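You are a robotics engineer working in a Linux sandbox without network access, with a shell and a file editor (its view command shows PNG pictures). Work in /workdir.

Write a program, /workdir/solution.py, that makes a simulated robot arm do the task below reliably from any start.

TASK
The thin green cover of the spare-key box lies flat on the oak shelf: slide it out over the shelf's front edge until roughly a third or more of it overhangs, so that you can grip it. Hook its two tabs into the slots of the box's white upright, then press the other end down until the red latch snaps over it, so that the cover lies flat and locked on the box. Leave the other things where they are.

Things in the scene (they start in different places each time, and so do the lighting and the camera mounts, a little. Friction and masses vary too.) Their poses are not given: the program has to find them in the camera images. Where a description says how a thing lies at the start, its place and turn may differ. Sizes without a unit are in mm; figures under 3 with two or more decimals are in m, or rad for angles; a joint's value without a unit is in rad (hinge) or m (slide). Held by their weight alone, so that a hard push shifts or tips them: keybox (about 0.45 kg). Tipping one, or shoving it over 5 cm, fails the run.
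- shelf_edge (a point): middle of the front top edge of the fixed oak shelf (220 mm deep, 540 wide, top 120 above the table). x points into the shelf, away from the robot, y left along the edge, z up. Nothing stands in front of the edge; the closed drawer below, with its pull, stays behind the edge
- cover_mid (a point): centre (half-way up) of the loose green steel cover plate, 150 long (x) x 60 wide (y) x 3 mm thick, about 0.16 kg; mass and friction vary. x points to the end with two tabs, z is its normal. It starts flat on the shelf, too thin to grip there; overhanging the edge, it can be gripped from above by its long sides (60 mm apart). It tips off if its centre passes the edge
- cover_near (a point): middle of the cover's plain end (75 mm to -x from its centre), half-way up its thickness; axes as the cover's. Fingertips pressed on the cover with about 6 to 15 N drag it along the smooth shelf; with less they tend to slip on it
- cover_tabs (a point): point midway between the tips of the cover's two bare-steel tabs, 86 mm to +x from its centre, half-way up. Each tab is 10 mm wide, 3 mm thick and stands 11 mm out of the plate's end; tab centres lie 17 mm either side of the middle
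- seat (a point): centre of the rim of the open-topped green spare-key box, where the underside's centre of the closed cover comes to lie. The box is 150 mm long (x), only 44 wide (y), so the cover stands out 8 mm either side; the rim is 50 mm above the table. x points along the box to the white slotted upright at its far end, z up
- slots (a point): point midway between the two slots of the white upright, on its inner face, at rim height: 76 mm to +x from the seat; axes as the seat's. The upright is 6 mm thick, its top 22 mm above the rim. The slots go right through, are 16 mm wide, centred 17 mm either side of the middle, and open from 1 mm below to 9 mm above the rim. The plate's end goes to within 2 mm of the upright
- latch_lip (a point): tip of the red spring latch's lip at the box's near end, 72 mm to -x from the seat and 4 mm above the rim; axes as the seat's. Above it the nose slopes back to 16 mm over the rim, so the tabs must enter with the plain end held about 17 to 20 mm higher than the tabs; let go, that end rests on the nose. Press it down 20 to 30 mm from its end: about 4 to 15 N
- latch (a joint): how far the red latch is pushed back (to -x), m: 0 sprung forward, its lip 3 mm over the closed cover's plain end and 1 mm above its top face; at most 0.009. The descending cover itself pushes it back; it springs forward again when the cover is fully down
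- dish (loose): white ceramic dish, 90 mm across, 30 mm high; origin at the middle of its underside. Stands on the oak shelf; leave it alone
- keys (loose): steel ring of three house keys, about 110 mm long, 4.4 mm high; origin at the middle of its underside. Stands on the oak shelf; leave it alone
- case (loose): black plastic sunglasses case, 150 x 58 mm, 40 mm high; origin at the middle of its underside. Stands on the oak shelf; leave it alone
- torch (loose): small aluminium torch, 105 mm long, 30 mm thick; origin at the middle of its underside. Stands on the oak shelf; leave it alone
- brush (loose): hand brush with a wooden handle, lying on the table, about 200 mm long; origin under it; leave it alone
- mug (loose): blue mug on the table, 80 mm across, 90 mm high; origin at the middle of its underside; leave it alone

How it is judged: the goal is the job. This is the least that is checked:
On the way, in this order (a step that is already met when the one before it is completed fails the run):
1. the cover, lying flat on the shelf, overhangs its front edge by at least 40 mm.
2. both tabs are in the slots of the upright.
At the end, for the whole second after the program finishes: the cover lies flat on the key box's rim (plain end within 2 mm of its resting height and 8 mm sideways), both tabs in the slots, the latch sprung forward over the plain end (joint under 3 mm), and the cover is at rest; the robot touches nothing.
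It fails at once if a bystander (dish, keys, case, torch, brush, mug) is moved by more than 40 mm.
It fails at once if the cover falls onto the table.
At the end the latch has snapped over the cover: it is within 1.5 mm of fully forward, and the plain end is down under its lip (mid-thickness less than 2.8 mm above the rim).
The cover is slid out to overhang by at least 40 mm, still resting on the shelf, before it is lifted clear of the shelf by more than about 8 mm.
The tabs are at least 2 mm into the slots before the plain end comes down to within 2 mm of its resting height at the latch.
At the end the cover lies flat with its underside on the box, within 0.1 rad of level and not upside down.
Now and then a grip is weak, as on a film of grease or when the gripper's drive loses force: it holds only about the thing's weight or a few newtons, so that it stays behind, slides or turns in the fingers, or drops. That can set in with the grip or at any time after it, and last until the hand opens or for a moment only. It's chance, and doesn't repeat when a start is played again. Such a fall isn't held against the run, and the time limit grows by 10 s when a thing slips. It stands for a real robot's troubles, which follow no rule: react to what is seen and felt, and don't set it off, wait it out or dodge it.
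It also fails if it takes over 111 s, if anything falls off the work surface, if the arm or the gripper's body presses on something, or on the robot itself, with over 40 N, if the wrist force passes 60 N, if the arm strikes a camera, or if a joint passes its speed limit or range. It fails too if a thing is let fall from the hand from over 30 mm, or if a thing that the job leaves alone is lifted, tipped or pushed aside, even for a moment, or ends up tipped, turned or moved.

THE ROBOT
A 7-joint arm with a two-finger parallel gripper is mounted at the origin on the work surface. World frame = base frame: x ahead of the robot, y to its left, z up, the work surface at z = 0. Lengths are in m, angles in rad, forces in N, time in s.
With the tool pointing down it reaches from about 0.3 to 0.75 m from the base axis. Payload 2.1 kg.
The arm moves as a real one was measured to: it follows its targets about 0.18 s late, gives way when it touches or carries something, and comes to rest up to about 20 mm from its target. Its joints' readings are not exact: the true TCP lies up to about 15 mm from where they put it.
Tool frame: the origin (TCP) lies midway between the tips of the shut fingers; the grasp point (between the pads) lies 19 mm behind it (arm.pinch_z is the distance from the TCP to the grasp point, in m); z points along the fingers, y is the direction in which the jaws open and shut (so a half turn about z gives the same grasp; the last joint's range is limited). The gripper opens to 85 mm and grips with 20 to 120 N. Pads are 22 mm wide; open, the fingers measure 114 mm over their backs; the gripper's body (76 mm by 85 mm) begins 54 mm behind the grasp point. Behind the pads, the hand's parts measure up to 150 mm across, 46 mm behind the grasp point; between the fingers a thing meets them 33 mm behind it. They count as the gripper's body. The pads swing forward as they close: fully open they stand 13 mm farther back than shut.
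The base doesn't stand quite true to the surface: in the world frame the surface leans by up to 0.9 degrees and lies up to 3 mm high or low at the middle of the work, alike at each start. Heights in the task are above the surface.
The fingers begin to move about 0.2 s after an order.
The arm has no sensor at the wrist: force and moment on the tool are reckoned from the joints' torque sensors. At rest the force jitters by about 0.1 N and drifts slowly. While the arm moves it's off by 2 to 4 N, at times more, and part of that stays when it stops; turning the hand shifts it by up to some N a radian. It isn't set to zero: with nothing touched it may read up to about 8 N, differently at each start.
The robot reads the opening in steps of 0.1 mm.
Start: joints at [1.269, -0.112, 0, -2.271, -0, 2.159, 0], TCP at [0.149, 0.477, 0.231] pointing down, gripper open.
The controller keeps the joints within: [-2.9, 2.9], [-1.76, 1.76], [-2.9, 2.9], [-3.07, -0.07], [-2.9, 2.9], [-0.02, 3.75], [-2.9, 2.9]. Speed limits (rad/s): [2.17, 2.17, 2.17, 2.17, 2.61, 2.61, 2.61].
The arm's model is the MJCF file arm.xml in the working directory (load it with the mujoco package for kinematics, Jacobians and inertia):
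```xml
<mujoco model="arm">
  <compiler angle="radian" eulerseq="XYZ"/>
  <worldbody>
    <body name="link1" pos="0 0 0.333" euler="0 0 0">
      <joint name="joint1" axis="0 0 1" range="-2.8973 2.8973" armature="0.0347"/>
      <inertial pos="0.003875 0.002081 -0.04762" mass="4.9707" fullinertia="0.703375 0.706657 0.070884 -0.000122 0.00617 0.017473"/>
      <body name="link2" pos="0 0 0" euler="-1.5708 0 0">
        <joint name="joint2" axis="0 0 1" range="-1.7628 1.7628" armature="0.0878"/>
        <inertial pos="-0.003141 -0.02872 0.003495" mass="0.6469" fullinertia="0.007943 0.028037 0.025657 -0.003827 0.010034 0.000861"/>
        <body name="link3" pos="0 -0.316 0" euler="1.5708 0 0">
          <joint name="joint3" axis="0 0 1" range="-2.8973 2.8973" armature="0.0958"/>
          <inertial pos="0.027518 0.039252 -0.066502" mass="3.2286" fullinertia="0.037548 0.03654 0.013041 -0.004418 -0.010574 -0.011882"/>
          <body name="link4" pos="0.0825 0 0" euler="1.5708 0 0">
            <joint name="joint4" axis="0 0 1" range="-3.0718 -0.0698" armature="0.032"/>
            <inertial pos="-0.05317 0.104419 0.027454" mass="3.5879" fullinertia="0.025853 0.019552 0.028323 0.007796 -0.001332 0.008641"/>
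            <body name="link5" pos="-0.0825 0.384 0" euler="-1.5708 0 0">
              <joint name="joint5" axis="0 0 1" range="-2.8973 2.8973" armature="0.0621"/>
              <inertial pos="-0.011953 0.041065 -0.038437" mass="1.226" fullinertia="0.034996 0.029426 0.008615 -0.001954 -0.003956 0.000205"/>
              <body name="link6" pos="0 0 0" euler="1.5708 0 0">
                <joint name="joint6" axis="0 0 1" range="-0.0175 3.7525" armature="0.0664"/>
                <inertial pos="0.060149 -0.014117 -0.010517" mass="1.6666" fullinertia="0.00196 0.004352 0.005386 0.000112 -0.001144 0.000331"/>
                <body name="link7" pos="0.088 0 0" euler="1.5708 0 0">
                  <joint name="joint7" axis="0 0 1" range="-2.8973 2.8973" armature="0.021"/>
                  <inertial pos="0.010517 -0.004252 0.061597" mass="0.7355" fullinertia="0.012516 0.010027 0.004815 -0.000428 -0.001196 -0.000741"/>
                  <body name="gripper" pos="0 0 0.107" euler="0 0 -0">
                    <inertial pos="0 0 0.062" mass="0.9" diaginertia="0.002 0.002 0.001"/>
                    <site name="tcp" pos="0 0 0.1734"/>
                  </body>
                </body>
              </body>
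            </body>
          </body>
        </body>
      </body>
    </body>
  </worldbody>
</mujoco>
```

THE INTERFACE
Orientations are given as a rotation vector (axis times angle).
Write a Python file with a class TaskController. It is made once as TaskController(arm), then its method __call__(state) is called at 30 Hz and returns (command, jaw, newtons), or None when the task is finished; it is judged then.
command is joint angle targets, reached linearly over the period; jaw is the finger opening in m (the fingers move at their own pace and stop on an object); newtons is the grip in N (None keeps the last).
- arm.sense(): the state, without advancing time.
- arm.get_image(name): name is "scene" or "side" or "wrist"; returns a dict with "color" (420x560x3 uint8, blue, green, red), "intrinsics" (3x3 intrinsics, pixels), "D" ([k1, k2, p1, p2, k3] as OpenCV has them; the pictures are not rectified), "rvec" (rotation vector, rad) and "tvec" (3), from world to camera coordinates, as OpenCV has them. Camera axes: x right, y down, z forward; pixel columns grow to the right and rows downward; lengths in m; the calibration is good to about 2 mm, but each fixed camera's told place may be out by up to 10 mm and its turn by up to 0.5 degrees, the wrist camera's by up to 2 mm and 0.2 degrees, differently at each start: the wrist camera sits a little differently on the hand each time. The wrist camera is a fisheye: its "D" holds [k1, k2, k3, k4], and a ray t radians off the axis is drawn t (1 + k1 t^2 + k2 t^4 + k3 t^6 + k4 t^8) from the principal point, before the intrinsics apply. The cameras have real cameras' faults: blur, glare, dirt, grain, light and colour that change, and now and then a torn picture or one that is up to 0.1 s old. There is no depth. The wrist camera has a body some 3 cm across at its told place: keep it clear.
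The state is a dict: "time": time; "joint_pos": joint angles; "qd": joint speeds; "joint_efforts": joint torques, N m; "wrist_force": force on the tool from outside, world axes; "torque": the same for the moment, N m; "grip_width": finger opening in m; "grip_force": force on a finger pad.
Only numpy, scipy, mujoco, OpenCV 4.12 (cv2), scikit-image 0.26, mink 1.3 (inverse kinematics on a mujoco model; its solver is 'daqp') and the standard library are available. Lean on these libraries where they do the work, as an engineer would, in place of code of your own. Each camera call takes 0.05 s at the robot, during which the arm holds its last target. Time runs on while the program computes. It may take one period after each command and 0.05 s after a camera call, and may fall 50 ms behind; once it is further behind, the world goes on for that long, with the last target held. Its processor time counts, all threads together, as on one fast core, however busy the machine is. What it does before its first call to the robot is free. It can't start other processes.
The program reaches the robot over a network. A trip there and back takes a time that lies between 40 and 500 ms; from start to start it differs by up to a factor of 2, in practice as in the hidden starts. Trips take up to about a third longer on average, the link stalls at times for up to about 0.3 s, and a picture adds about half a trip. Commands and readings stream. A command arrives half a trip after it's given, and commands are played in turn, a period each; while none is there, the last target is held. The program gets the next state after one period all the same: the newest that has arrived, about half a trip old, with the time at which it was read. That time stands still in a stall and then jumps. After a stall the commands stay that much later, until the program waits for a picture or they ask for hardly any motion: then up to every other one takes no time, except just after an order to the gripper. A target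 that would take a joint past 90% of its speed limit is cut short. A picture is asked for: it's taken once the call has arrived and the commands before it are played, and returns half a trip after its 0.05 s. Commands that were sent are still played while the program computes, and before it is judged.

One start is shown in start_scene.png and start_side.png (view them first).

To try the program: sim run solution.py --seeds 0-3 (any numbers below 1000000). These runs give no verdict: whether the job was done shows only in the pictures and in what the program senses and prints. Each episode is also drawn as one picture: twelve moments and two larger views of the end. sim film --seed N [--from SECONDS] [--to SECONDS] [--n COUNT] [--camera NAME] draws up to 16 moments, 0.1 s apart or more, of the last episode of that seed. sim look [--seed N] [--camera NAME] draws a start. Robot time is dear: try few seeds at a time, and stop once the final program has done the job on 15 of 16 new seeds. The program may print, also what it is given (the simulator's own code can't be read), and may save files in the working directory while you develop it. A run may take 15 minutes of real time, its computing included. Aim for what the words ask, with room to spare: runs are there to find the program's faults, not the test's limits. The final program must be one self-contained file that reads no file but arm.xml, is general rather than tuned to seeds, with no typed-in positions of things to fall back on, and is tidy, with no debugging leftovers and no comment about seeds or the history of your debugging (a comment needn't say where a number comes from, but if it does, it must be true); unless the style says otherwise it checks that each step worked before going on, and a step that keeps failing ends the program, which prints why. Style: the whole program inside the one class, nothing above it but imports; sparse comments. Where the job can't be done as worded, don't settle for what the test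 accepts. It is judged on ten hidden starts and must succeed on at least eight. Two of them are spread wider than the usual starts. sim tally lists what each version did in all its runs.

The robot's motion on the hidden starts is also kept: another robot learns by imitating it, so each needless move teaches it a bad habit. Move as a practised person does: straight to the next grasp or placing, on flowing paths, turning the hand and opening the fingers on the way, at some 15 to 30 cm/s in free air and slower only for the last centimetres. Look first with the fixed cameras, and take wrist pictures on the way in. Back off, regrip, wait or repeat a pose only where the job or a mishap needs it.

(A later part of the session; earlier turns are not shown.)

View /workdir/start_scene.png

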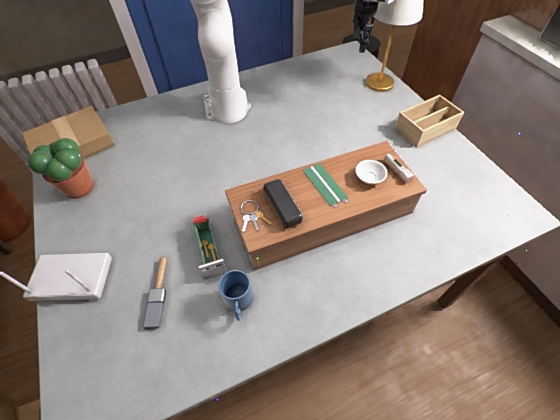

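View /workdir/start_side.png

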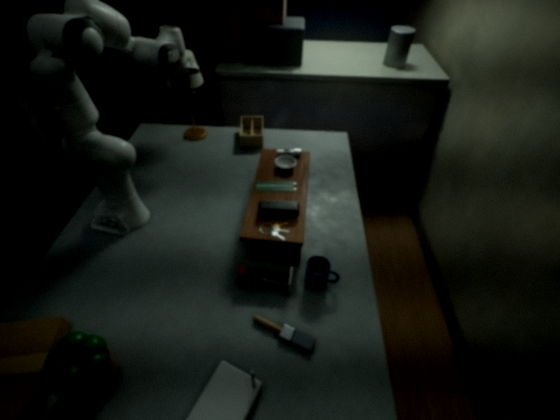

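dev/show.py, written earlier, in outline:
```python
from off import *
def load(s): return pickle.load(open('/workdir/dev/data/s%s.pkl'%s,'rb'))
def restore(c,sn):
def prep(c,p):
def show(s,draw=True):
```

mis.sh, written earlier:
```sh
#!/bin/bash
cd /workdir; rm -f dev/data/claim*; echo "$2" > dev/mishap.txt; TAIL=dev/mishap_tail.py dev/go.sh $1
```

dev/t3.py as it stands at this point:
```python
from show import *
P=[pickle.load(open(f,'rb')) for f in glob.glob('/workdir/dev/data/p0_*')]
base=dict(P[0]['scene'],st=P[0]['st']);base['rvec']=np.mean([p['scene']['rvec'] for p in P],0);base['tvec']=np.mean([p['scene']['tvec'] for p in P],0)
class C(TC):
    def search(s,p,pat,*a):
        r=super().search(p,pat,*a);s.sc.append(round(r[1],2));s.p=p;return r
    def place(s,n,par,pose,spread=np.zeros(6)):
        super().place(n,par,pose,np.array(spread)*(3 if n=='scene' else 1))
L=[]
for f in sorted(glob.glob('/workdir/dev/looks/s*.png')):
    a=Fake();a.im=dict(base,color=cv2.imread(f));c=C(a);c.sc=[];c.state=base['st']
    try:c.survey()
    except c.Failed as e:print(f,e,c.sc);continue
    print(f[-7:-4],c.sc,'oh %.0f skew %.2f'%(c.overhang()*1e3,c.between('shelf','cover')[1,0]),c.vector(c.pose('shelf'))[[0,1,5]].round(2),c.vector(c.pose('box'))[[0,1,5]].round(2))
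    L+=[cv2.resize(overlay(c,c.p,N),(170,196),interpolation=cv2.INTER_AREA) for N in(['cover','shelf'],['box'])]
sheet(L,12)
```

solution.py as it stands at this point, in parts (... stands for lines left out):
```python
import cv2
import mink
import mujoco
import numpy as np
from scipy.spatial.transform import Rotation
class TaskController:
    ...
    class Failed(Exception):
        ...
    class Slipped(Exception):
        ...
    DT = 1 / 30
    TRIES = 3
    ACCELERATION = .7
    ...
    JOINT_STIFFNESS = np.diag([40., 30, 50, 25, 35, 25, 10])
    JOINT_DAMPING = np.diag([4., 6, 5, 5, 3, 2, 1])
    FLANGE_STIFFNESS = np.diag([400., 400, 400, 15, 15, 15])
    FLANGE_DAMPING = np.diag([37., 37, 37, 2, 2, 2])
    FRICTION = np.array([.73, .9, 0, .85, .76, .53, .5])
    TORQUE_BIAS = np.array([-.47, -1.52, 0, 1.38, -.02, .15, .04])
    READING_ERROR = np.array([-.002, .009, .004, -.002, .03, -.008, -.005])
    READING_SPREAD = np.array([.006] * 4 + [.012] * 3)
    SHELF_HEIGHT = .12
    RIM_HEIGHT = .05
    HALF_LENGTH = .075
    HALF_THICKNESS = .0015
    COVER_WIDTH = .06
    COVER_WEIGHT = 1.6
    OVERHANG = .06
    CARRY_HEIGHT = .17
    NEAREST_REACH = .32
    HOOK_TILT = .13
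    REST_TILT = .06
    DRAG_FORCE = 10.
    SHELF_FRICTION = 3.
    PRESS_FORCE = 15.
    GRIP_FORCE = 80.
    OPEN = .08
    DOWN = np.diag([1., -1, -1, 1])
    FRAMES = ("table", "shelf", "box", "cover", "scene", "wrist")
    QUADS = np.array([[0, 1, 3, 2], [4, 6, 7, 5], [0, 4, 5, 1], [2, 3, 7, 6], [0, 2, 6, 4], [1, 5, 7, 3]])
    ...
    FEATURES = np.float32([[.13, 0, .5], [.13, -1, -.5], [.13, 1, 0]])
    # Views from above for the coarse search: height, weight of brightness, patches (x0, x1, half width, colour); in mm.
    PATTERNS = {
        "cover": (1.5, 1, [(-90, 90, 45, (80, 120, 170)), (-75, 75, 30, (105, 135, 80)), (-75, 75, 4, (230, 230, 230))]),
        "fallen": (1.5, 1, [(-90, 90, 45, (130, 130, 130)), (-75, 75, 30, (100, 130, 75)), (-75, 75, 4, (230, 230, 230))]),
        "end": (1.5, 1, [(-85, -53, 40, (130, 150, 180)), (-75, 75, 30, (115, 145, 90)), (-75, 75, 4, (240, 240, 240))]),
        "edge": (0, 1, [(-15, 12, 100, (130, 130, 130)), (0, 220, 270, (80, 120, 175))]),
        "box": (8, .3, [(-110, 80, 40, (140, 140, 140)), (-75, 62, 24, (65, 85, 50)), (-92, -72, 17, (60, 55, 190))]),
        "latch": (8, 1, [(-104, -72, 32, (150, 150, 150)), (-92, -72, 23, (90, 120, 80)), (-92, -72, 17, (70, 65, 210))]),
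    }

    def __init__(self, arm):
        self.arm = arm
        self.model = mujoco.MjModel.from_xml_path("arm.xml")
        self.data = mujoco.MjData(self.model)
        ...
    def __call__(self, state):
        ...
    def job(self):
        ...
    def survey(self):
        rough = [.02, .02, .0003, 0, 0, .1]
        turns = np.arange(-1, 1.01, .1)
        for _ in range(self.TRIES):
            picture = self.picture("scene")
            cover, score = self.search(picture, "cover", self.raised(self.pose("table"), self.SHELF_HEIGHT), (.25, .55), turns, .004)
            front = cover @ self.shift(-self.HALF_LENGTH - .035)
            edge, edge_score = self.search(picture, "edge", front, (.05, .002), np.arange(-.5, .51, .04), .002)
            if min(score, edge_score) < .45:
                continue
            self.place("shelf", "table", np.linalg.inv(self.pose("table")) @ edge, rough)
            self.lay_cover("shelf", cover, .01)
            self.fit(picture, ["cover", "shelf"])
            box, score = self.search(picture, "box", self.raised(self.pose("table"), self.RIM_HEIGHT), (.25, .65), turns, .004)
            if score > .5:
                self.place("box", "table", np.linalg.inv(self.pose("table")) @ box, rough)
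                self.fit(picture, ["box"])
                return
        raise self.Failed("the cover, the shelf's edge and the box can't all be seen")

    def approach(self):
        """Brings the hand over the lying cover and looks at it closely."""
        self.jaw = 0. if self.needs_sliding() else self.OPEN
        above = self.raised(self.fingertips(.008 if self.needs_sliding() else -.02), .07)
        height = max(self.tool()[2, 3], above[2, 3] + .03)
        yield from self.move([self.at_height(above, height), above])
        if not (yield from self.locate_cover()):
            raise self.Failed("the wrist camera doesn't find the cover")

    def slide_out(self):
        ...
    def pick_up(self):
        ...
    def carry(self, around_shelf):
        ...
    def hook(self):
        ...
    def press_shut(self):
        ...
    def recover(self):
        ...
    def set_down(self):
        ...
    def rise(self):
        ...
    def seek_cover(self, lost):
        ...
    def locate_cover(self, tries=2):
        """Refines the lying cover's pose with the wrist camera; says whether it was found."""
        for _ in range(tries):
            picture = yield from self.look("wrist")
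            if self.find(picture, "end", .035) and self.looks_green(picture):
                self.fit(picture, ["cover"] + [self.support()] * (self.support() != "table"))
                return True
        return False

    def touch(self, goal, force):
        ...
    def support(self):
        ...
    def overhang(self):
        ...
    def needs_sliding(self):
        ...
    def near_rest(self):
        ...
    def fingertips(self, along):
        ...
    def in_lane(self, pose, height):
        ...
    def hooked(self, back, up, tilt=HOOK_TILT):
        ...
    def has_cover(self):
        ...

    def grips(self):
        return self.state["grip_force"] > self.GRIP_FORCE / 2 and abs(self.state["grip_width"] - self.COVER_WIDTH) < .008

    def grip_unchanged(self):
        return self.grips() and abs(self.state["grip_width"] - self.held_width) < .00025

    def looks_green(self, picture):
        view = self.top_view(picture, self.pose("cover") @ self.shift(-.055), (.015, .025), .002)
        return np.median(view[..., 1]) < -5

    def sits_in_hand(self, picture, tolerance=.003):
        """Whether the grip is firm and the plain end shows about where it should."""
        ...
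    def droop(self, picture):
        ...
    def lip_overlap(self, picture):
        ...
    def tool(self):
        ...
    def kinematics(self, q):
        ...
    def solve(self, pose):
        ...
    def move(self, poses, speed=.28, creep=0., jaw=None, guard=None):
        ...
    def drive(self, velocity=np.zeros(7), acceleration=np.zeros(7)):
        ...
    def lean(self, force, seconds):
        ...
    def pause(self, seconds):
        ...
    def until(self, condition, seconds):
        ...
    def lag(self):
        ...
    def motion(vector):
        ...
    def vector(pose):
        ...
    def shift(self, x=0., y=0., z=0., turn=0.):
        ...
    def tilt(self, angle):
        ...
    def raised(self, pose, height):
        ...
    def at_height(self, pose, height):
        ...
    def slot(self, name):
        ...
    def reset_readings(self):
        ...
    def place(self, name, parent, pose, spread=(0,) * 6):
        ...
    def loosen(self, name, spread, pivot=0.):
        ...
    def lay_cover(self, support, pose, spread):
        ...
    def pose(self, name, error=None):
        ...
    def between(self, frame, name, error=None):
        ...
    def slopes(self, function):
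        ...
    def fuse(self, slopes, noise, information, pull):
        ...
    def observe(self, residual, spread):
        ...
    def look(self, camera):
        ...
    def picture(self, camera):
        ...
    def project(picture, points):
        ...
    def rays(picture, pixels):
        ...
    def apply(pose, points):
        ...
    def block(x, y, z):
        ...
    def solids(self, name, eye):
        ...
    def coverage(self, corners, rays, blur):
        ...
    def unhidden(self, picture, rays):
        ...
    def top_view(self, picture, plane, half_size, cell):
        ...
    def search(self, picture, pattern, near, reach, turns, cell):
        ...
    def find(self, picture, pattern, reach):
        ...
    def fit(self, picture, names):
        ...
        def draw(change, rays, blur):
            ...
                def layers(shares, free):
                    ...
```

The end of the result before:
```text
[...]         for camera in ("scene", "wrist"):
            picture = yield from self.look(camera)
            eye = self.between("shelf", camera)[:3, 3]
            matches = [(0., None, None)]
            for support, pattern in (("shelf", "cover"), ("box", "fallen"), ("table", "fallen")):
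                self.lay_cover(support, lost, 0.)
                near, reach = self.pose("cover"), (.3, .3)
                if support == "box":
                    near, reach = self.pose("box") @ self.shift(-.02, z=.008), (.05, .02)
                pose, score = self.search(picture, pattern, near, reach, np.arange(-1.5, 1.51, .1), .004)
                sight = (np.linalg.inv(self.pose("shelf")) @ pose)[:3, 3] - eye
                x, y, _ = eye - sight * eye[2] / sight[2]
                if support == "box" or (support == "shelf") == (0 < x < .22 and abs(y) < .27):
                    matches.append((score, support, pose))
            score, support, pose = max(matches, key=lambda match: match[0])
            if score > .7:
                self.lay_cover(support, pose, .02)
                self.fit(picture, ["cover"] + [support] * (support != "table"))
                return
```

```bash
cd /workdir && dev/mis.sh 21,23,24 "[('carry',0.6,0.0597,30),('carry',1.6,0.0597,30),('carry',0.9,0.0599,0.5)]"; sim tally | tail -2
```

```text
seed 21: ran (33.27 s, 1.97 s of it while the program computed)
  peaks (forces smoothed over 0.04 s; joint_speed as a share of its limit): {'wrist_N': 14.53, 'joint_speed': 0.43}
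    MISHAP ('carry', 0.6, 0.0597, 30)
    onset 10.4583
    Gripping again: the grip has given way
    Hooking again: the tabs have missed the slots
    lip 2.8
    The cover is latched on the box.
seed 23: stopped at 16.81 s: the force at the wrist passed 60 N (16.81 s, 1.34 s of it while the program computed)
  peaks (forces smoothed over 0.04 s; joint_speed as a share of its limit): {'wrist_N': 69.8, 'joint_speed': 0.65}
    MISHAP ('carry', 0.9, 0.0599, 0.5)
    onset 10.95
    Gripping again: the grip has given way
    The cover has dropped on the way back
seed 24: ran (33.6 s, 1.63 s of it while the program computed)
  peaks (forces smoothed over 0.04 s; joint_speed as a share of its limit): {'wrist_N': 14.2, 'joint_speed': 0.45}
    MISHAP ('carry', 1.6, 0.0597, 30)
    onset 11.7917
    Gripping again: the grip has given way
    lip 3.2
    The cover is latched on the box.
seed 21 drawn, picture: /workdir/pics/film_32_21.png
seed 23 drawn, picture: /workdir/pics/film_32_23.png
seed 24 drawn, picture: /workdir/pics/film_32_24.png
3 run
version 9, dev/logged.py: 3 runs, on seeds 21,23-24; peak wrist force 70 N, highest fall 54 mm, largest shift of a thing to be left alone 0 mm
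The program as it stands hasn't run.
```

```bash
cd /workdir; sim film --seed 23 --from 10.8 --to 16.8 --n 16 --camera side;  sim film --seed 21 --from 10.6 --to 19 --n 16 --camera side; cd dev; export OMP_NUM_THREADS=1; python show.py 21 | tail -32
```

```text
picture: /workdir/pics/part_5_23.png
picture: /workdir/pics/part_6_21.png
      search end 0.77
      fit ['cover'] None [ 38.4   0.  -17.9   0.2  -2.    0.9] -> [ 38.5   0.7 -17.6  -2.9  -8.5  17.3] 
t=16.8 wrist recover/locate_cover/look/pause track [ 0.6 -0.4 -0.8 -0.6  0.7 -1. ]
      search end 0.77
      find ['cover'] True [ 37.9   1.1 -16.7  -2.3  -9.1  18.4] -> [ 39.    0.1 -16.7  -2.3  -9.1  18.8] 
      fit ['cover', 'shelf'] None [ 39.    0.1 -16.7  -2.3  -9.1  18.8] -> [ 38.8  -0.3 -16.7  -2.4  -5.2   9.2] oh 56.1
t=18.7 wrist pick_up/look/pause track [ 0.8  0.1  0.7 -2.4  0.4 -0.8]
      search end 0.75
      fit ['cover'] None [ 40.1   0.  -17.8  -0.6  -2.4   0.5] -> [ 40.3  -0.  -17.4  -3.6  -9.2   0.7] 
t=21.8 wrist carry/look/pause track [-0.4 -0.2  0.2  0.  -1.1 -0.5]
      search end 0.70
      search latch 0.85
      find ['cover'] True [ 64.5   0.4 100.1  -2.9  -1.6   6.6] -> [61.1 -1.3 98.9 -2.8  2.2  8.3] 
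      fit ['cover', 'box'] None [61.1 -1.3 98.9 -2.8  2.2  8.3] -> [ 57.3  26.6  95.8  -4.2  29.3 198.9] 
      fit ['cover', 'box'] None [61.1 -1.3 98.9 -2.8  2.2  8.3] -> [ 58.   25.  100.1  -8.5   5.1 180.2] 
t=23.6 scene hook/look/pause track [-0.1 -0.4 -0.1  0.4 -0.2 -0.6]
      fit ['cover', 'box'] None [ 57.9   0.4   3.1   0.5 130.2   0.5] -> [ 57.4   4.4   3.8  -5.1 127.5  31.8] 
t=25.1 wrist hook/look/pause track [ 0.5  0.  -7.3 -2.   1.1 -1.1]
      search end 0.66
      search latch 0.50
      find ['cover'] True [76.8  0.3  7.4 -1.8 58.9  1.3] -> [66.6 -0.8  7.4 -2.4 58.3 -0.7] 
      fit ['cover', 'box'] None [66.6 -0.8  7.4 -2.4 58.3 -0.7] -> [63.5  1.1  6.7 -3.8 57.1  7.9] 
t=26.3 scene hook/look/pause track [-0.8 -0.  -0.6 -1.9 -0.8 -1.8]
      fit ['cover', 'box'] None [ 57.3   0.3   3.6  -1.8 130.8   1.9] -> [ 57.2   2.1   3.7   0.5 131.7  14.4] 
t=27.9 wrist hook/look/pause track [ 0.4 -0.6 -0.8  0.3 -0.8 -0.4]
      search end 0.64
      search latch 0.85
      find ['cover'] True [76.4  0.7  0.7  0.3 60.8  0.4] -> [76.5  1.1  0.7  0.4 60.8 -0.5] 
      fit ['cover', 'box'] None [76.5  1.1  0.7  0.4 60.8 -0.5] -> [73.9  1.4  0.1  2.6 56.4 -4.6] 
t=31.8 wrist press_shut/look/pause track [ 0.5 -0.   0.  -0.9  0.7 -0.5]
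      fit ['cover', 'box'] None [75. -0.  0. -0.  0.  0.] -> [74.7  3.7  0.3  0.1 -4.8  9. ] 
dq [-0.0038  0.0099  0.0031 -0.0036  0.0183  0.006   0.0028] table [ 0.      0.      0.0006 -0.0077 -0.0023  0.    ] scene [-0.0005  0.0033 -0.0003 -0.0024 -0.0007 -0.0053] wrist [-0.0004 -0.0004 -0.0007 -0.0004 -0.0007 -0.    ]
```

View /workdir/pics/part_5_23.png

View /workdir/pics/film_32_23.png

View /workdir/pics/part_6_21.png

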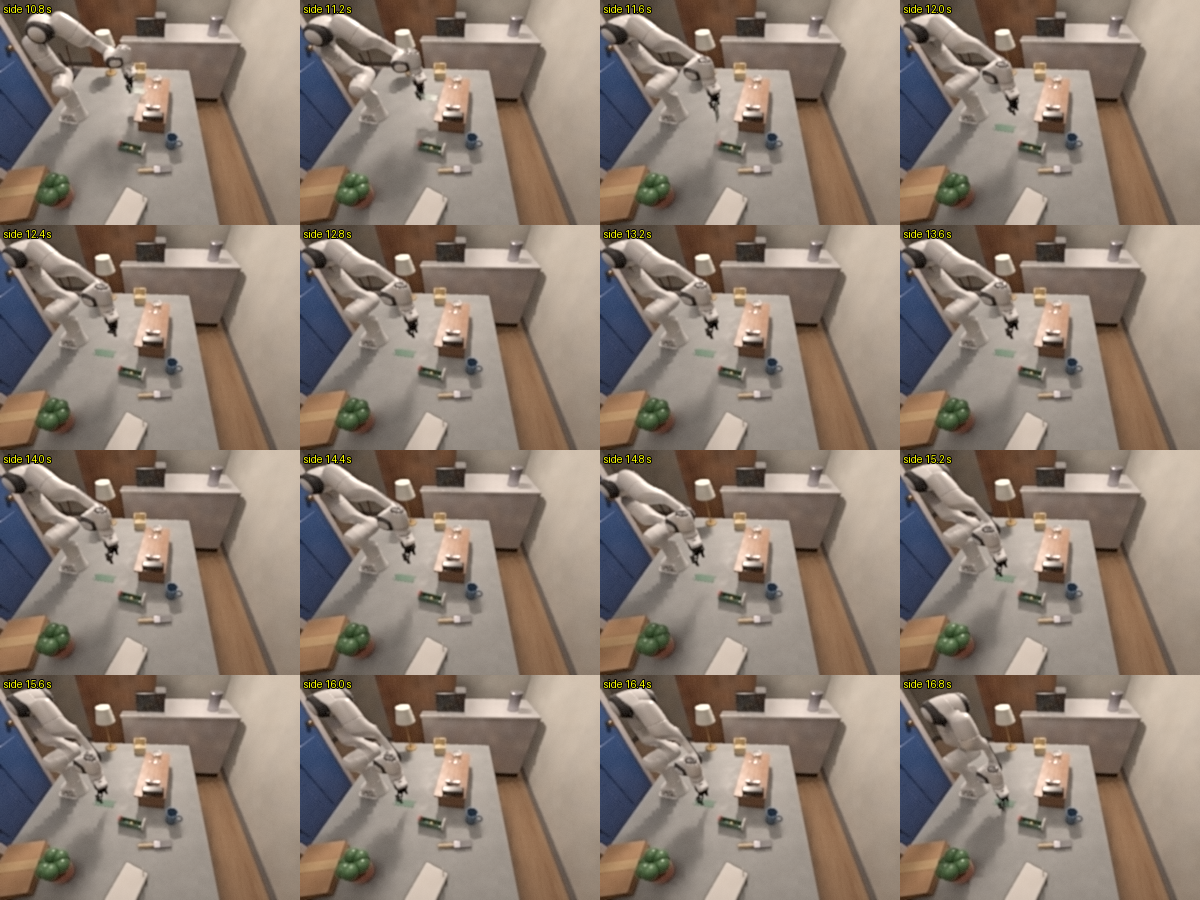

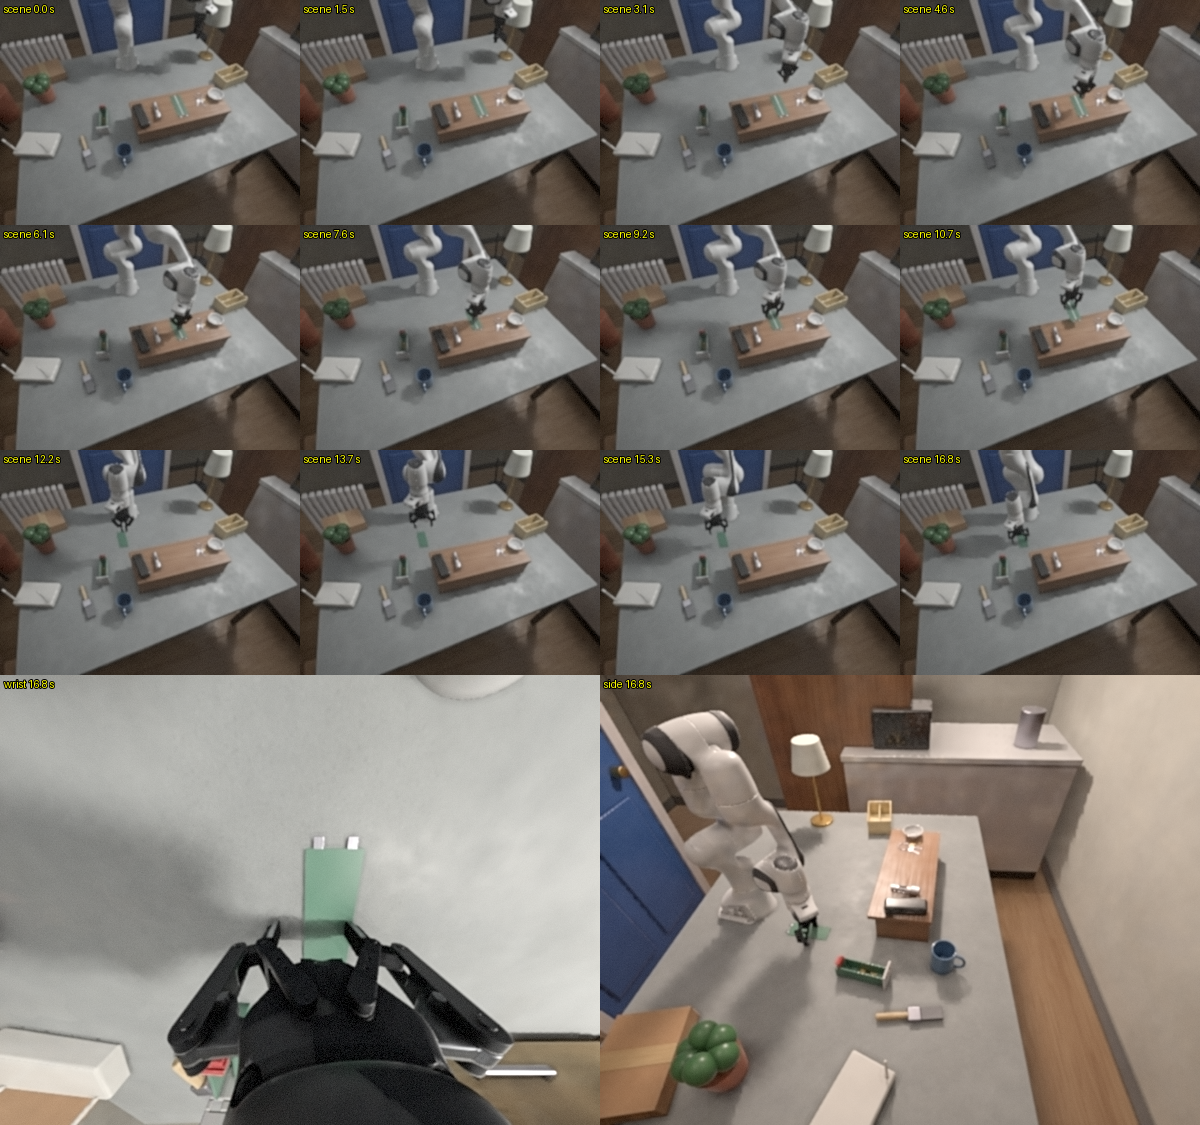

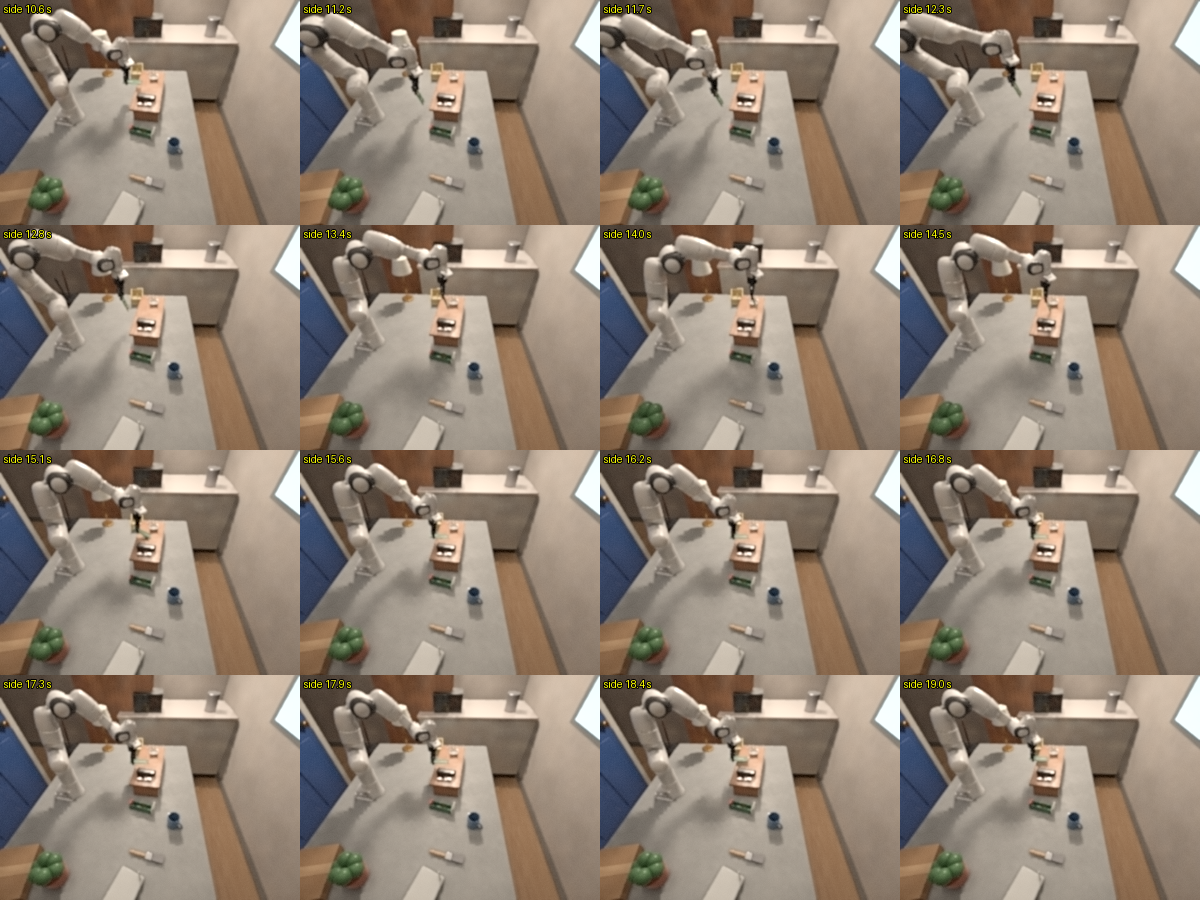

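View /workdir/dev/w.png

```bash
cd /workdir/dev; export OMP_NUM_THREADS=1; python - <<'E'
from show import *
c=TC(Fake())
for z in(0,.07,.17):
  for r in(.34,.32,.3,.28,.26,.24):
    c.ik.update(np.array([0,0,0,-2.6,0,2.6,0.]));c.elbow.set_target(c.ik.q)
    for _ in range(10):q=c.solve(c.shift(r,0,z)@c.DOWN)
    print(z,r,q.round(2))
E
```

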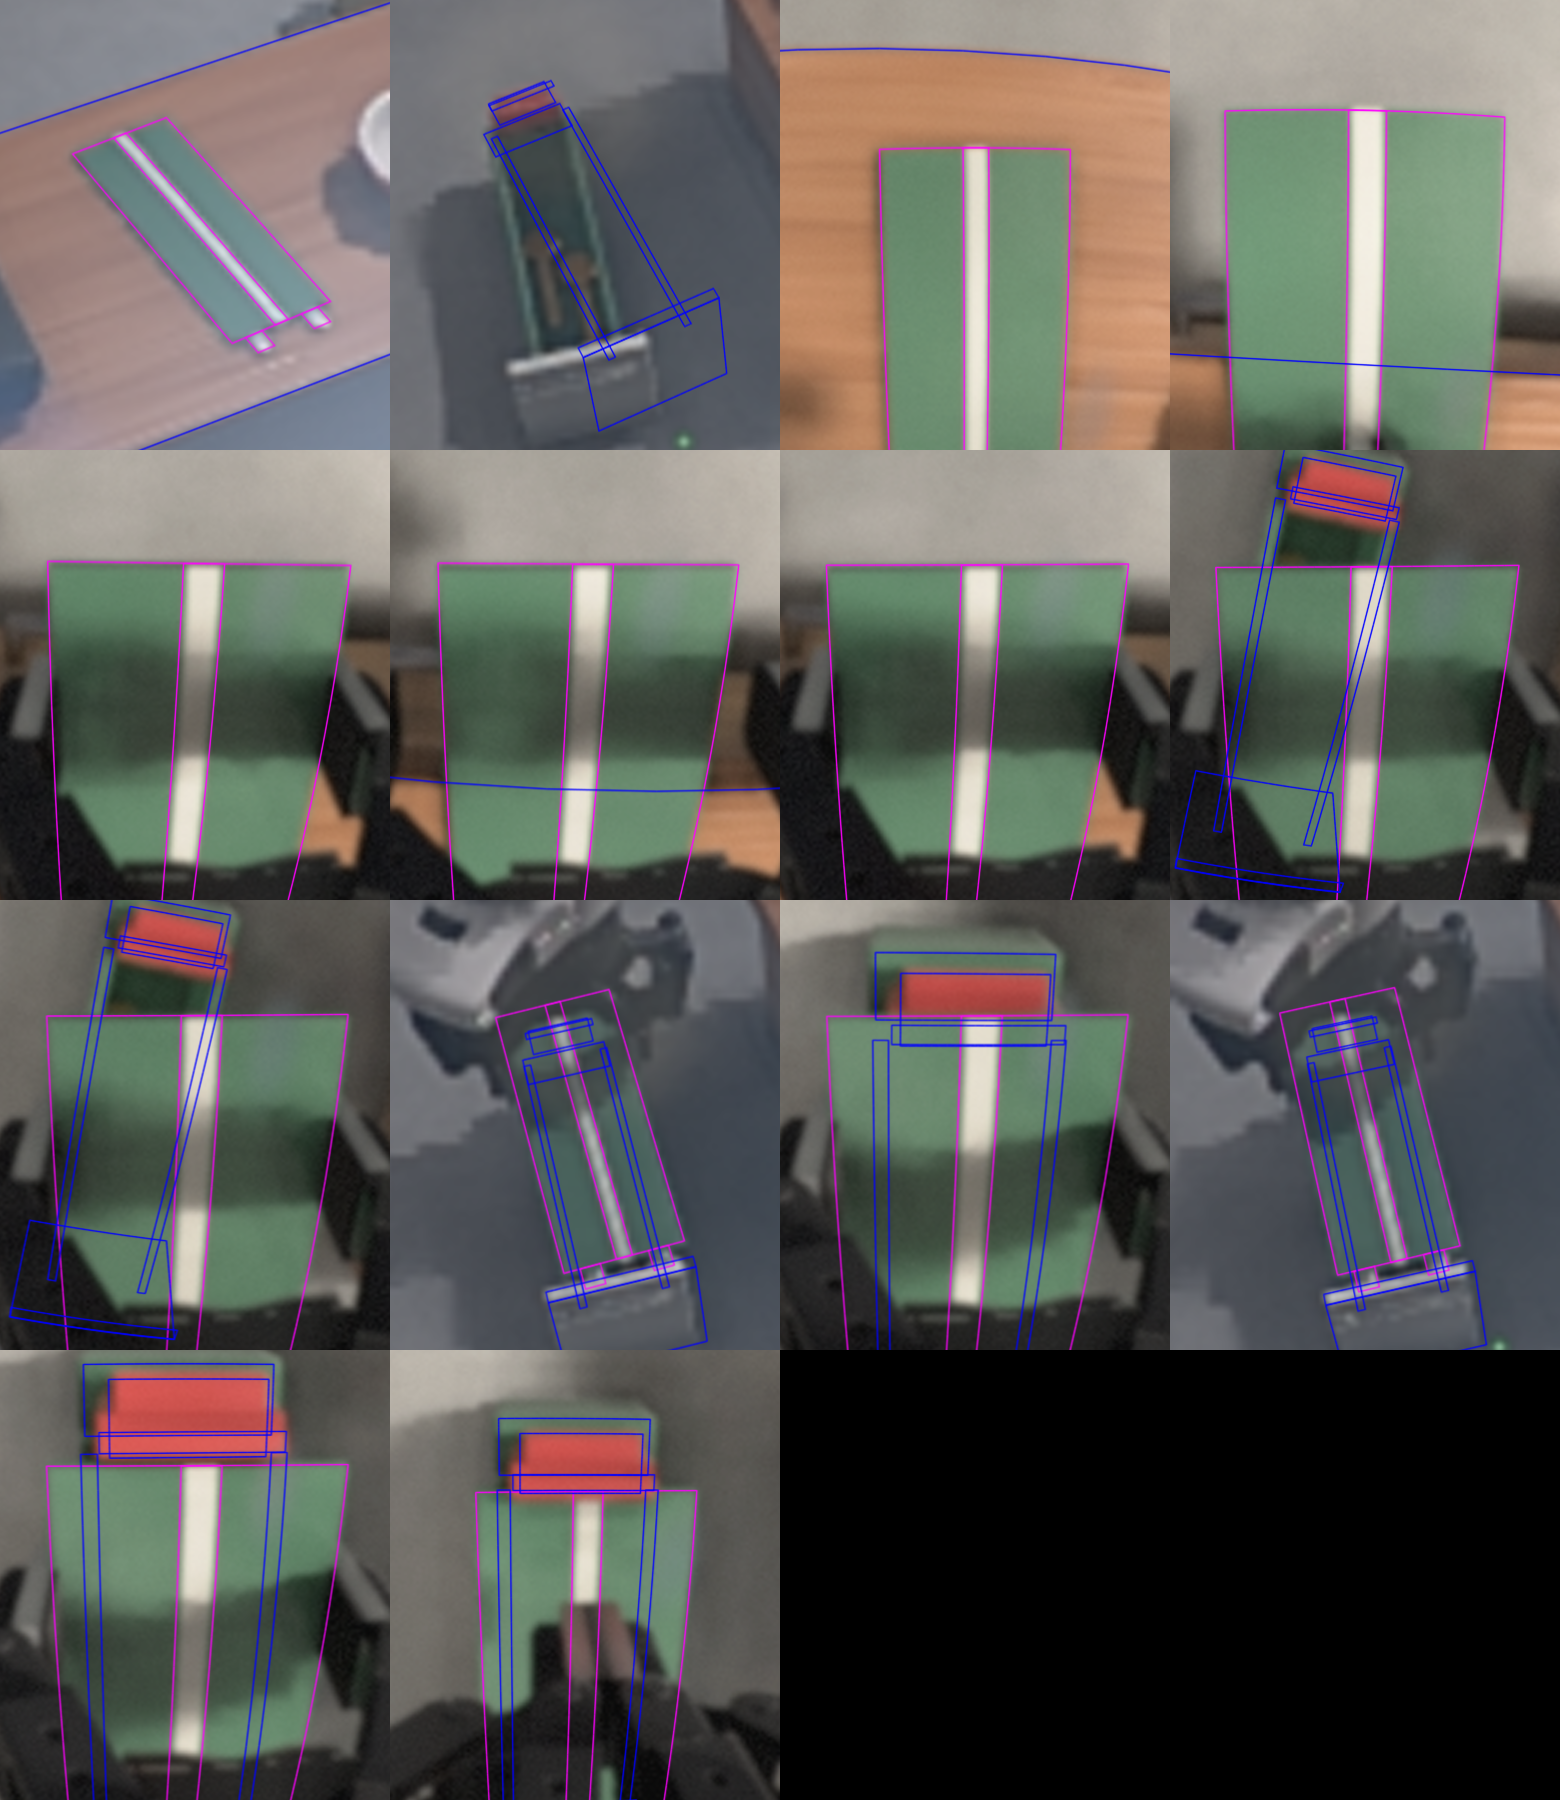

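```text
0 0.34 [ 0.    0.05 -0.   -2.9  -0.03  2.97  0.01]
0 0.32 [ 0.    0.02 -0.   -2.96 -0.03  2.99  0.01]
0 0.3 [ 0.   -0.02 -0.   -3.02 -0.03  3.02  0.01]
0 0.28 [ 0.   -0.05 -0.   -3.07 -0.03  3.04  0.01]
0 0.26 [ 0.   -0.03 -0.   -3.07 -0.03  3.06  0.01]
0 0.24 [ 0.    0.   -0.   -3.07 -0.03  3.08  0.01]
0.07 0.34 [ 0.   -0.23 -0.   -2.91 -0.03  2.7   0.01]
0.07 0.32 [ 0.   -0.3  -0.   -2.97 -0.03  2.7   0.01]
0.07 0.3 [ 0.   -0.36 -0.   -3.03 -0.03  2.69  0.01]
0.07 0.28 [ 0.   -0.41 -0.   -3.07 -0.03  2.68  0.01]
0.07 0.26 [ 0.   -0.42 -0.   -3.07 -0.03  2.66  0.01]
0.07 0.24 [ 0.   -0.44 -0.   -3.07 -0.03  2.64  0.01]
0.17 0.34 [ 0.   -0.54 -0.   -2.83 -0.03  2.32  0.  ]
0.17 0.32 [ 0.   -0.61 -0.   -2.89 -0.03  2.29  0.  ]
0.17 0.3 [ 0.   -0.7  -0.   -2.94 -0.03  2.26  0.  ]
0.17 0.28 [ 0.   -0.79 -0.   -3.   -0.03  2.22  0.  ]
0.17 0.26 [ 0.   -0.89 -0.   -3.05 -0.03  2.17  0.  ]
0.17 0.24 [ 0.   -0.98 -0.   -3.07 -0.03  2.11  0.  ]
```

```bash
cd /workdir && python - <<'E'
s=open('solution.py').read()
def rep(a,b):
    global s
    assert s.count(a)==1,a
    s=s.replace(a,b)
rep("""        "latch": (8,""","""        "upright": (22, 1, [(66, 90, 48, (130, 130, 130)), (66, 76, 22, (80, 95, 70)), (76, 82, 35.5, (220, 220, 220))]),
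        "latch": (8,""")
rep("""            if score > .5:
                self.place("box",""","""            if score > .5:
                # That match is sure of the red latch; the upright's white top gives the direction.
                upright, _ = self.search(picture, "upright", box, (.015, .07), [-.24, -.12, 0, .12, .24], .002)
                aside = (np.linalg.inv(box) @ upright @ self.shift(.079))[1, 3]
                box = box @ self.shift(-.082, turn=aside / .161) @ self.shift(.082)
                self.place("box",""")
rep("""        view = self.top_view(picture, self.pose("cover") @ self.shift(-.055), (.015, .025), .002)
        return np.median(view[..., 1]) < -5
""","""        \"\"\"Whether the thing at the cover's place is green and striped, as its top is.\"\"\"
        redness = self.top_view(picture, self.pose("cover") @ self.shift(-.055), (.015, .024), .002)[..., 1]
        return np.median(redness) < min(np.median(redness[:, 11:14]), 0) - 5
""")
s=s.replace("looks_green","shows_top")
rep("""        height = max(self.tool()[2, 3], above[2, 3] + .03)
""","""        if np.linalg.norm(above[:2, 3]) < self.NEAREST_REACH:
            raise self.Failed("the cover lies too near the base to be reached")
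        height = max(self.tool()[2, 3], above[2, 3] + .03)
""")
rep("""raise self.Failed("the wrist camera doesn't find the cover")""","""raise self.Failed("the wrist camera doesn't find the cover lying right side up")""")
open('solution.py','w').write(s)
E
ls dev/looks | head -3; sim look --seed 148 --camera scene; python -c "
import cv2,glob;print(cv2.imread(sorted(glob.glob('/workdir/dev/looks/s*.png'))[0]).shape)"; ls -t pics | head -3; ls -t *.png
```

```text
s100.png
s101.png
s102.png
picture: /workdir/pics/look_54.png
(420, 560, 3)
look_54.png
part_6_21.png
part_5_23.png
start_scene.png
start_side.png
```

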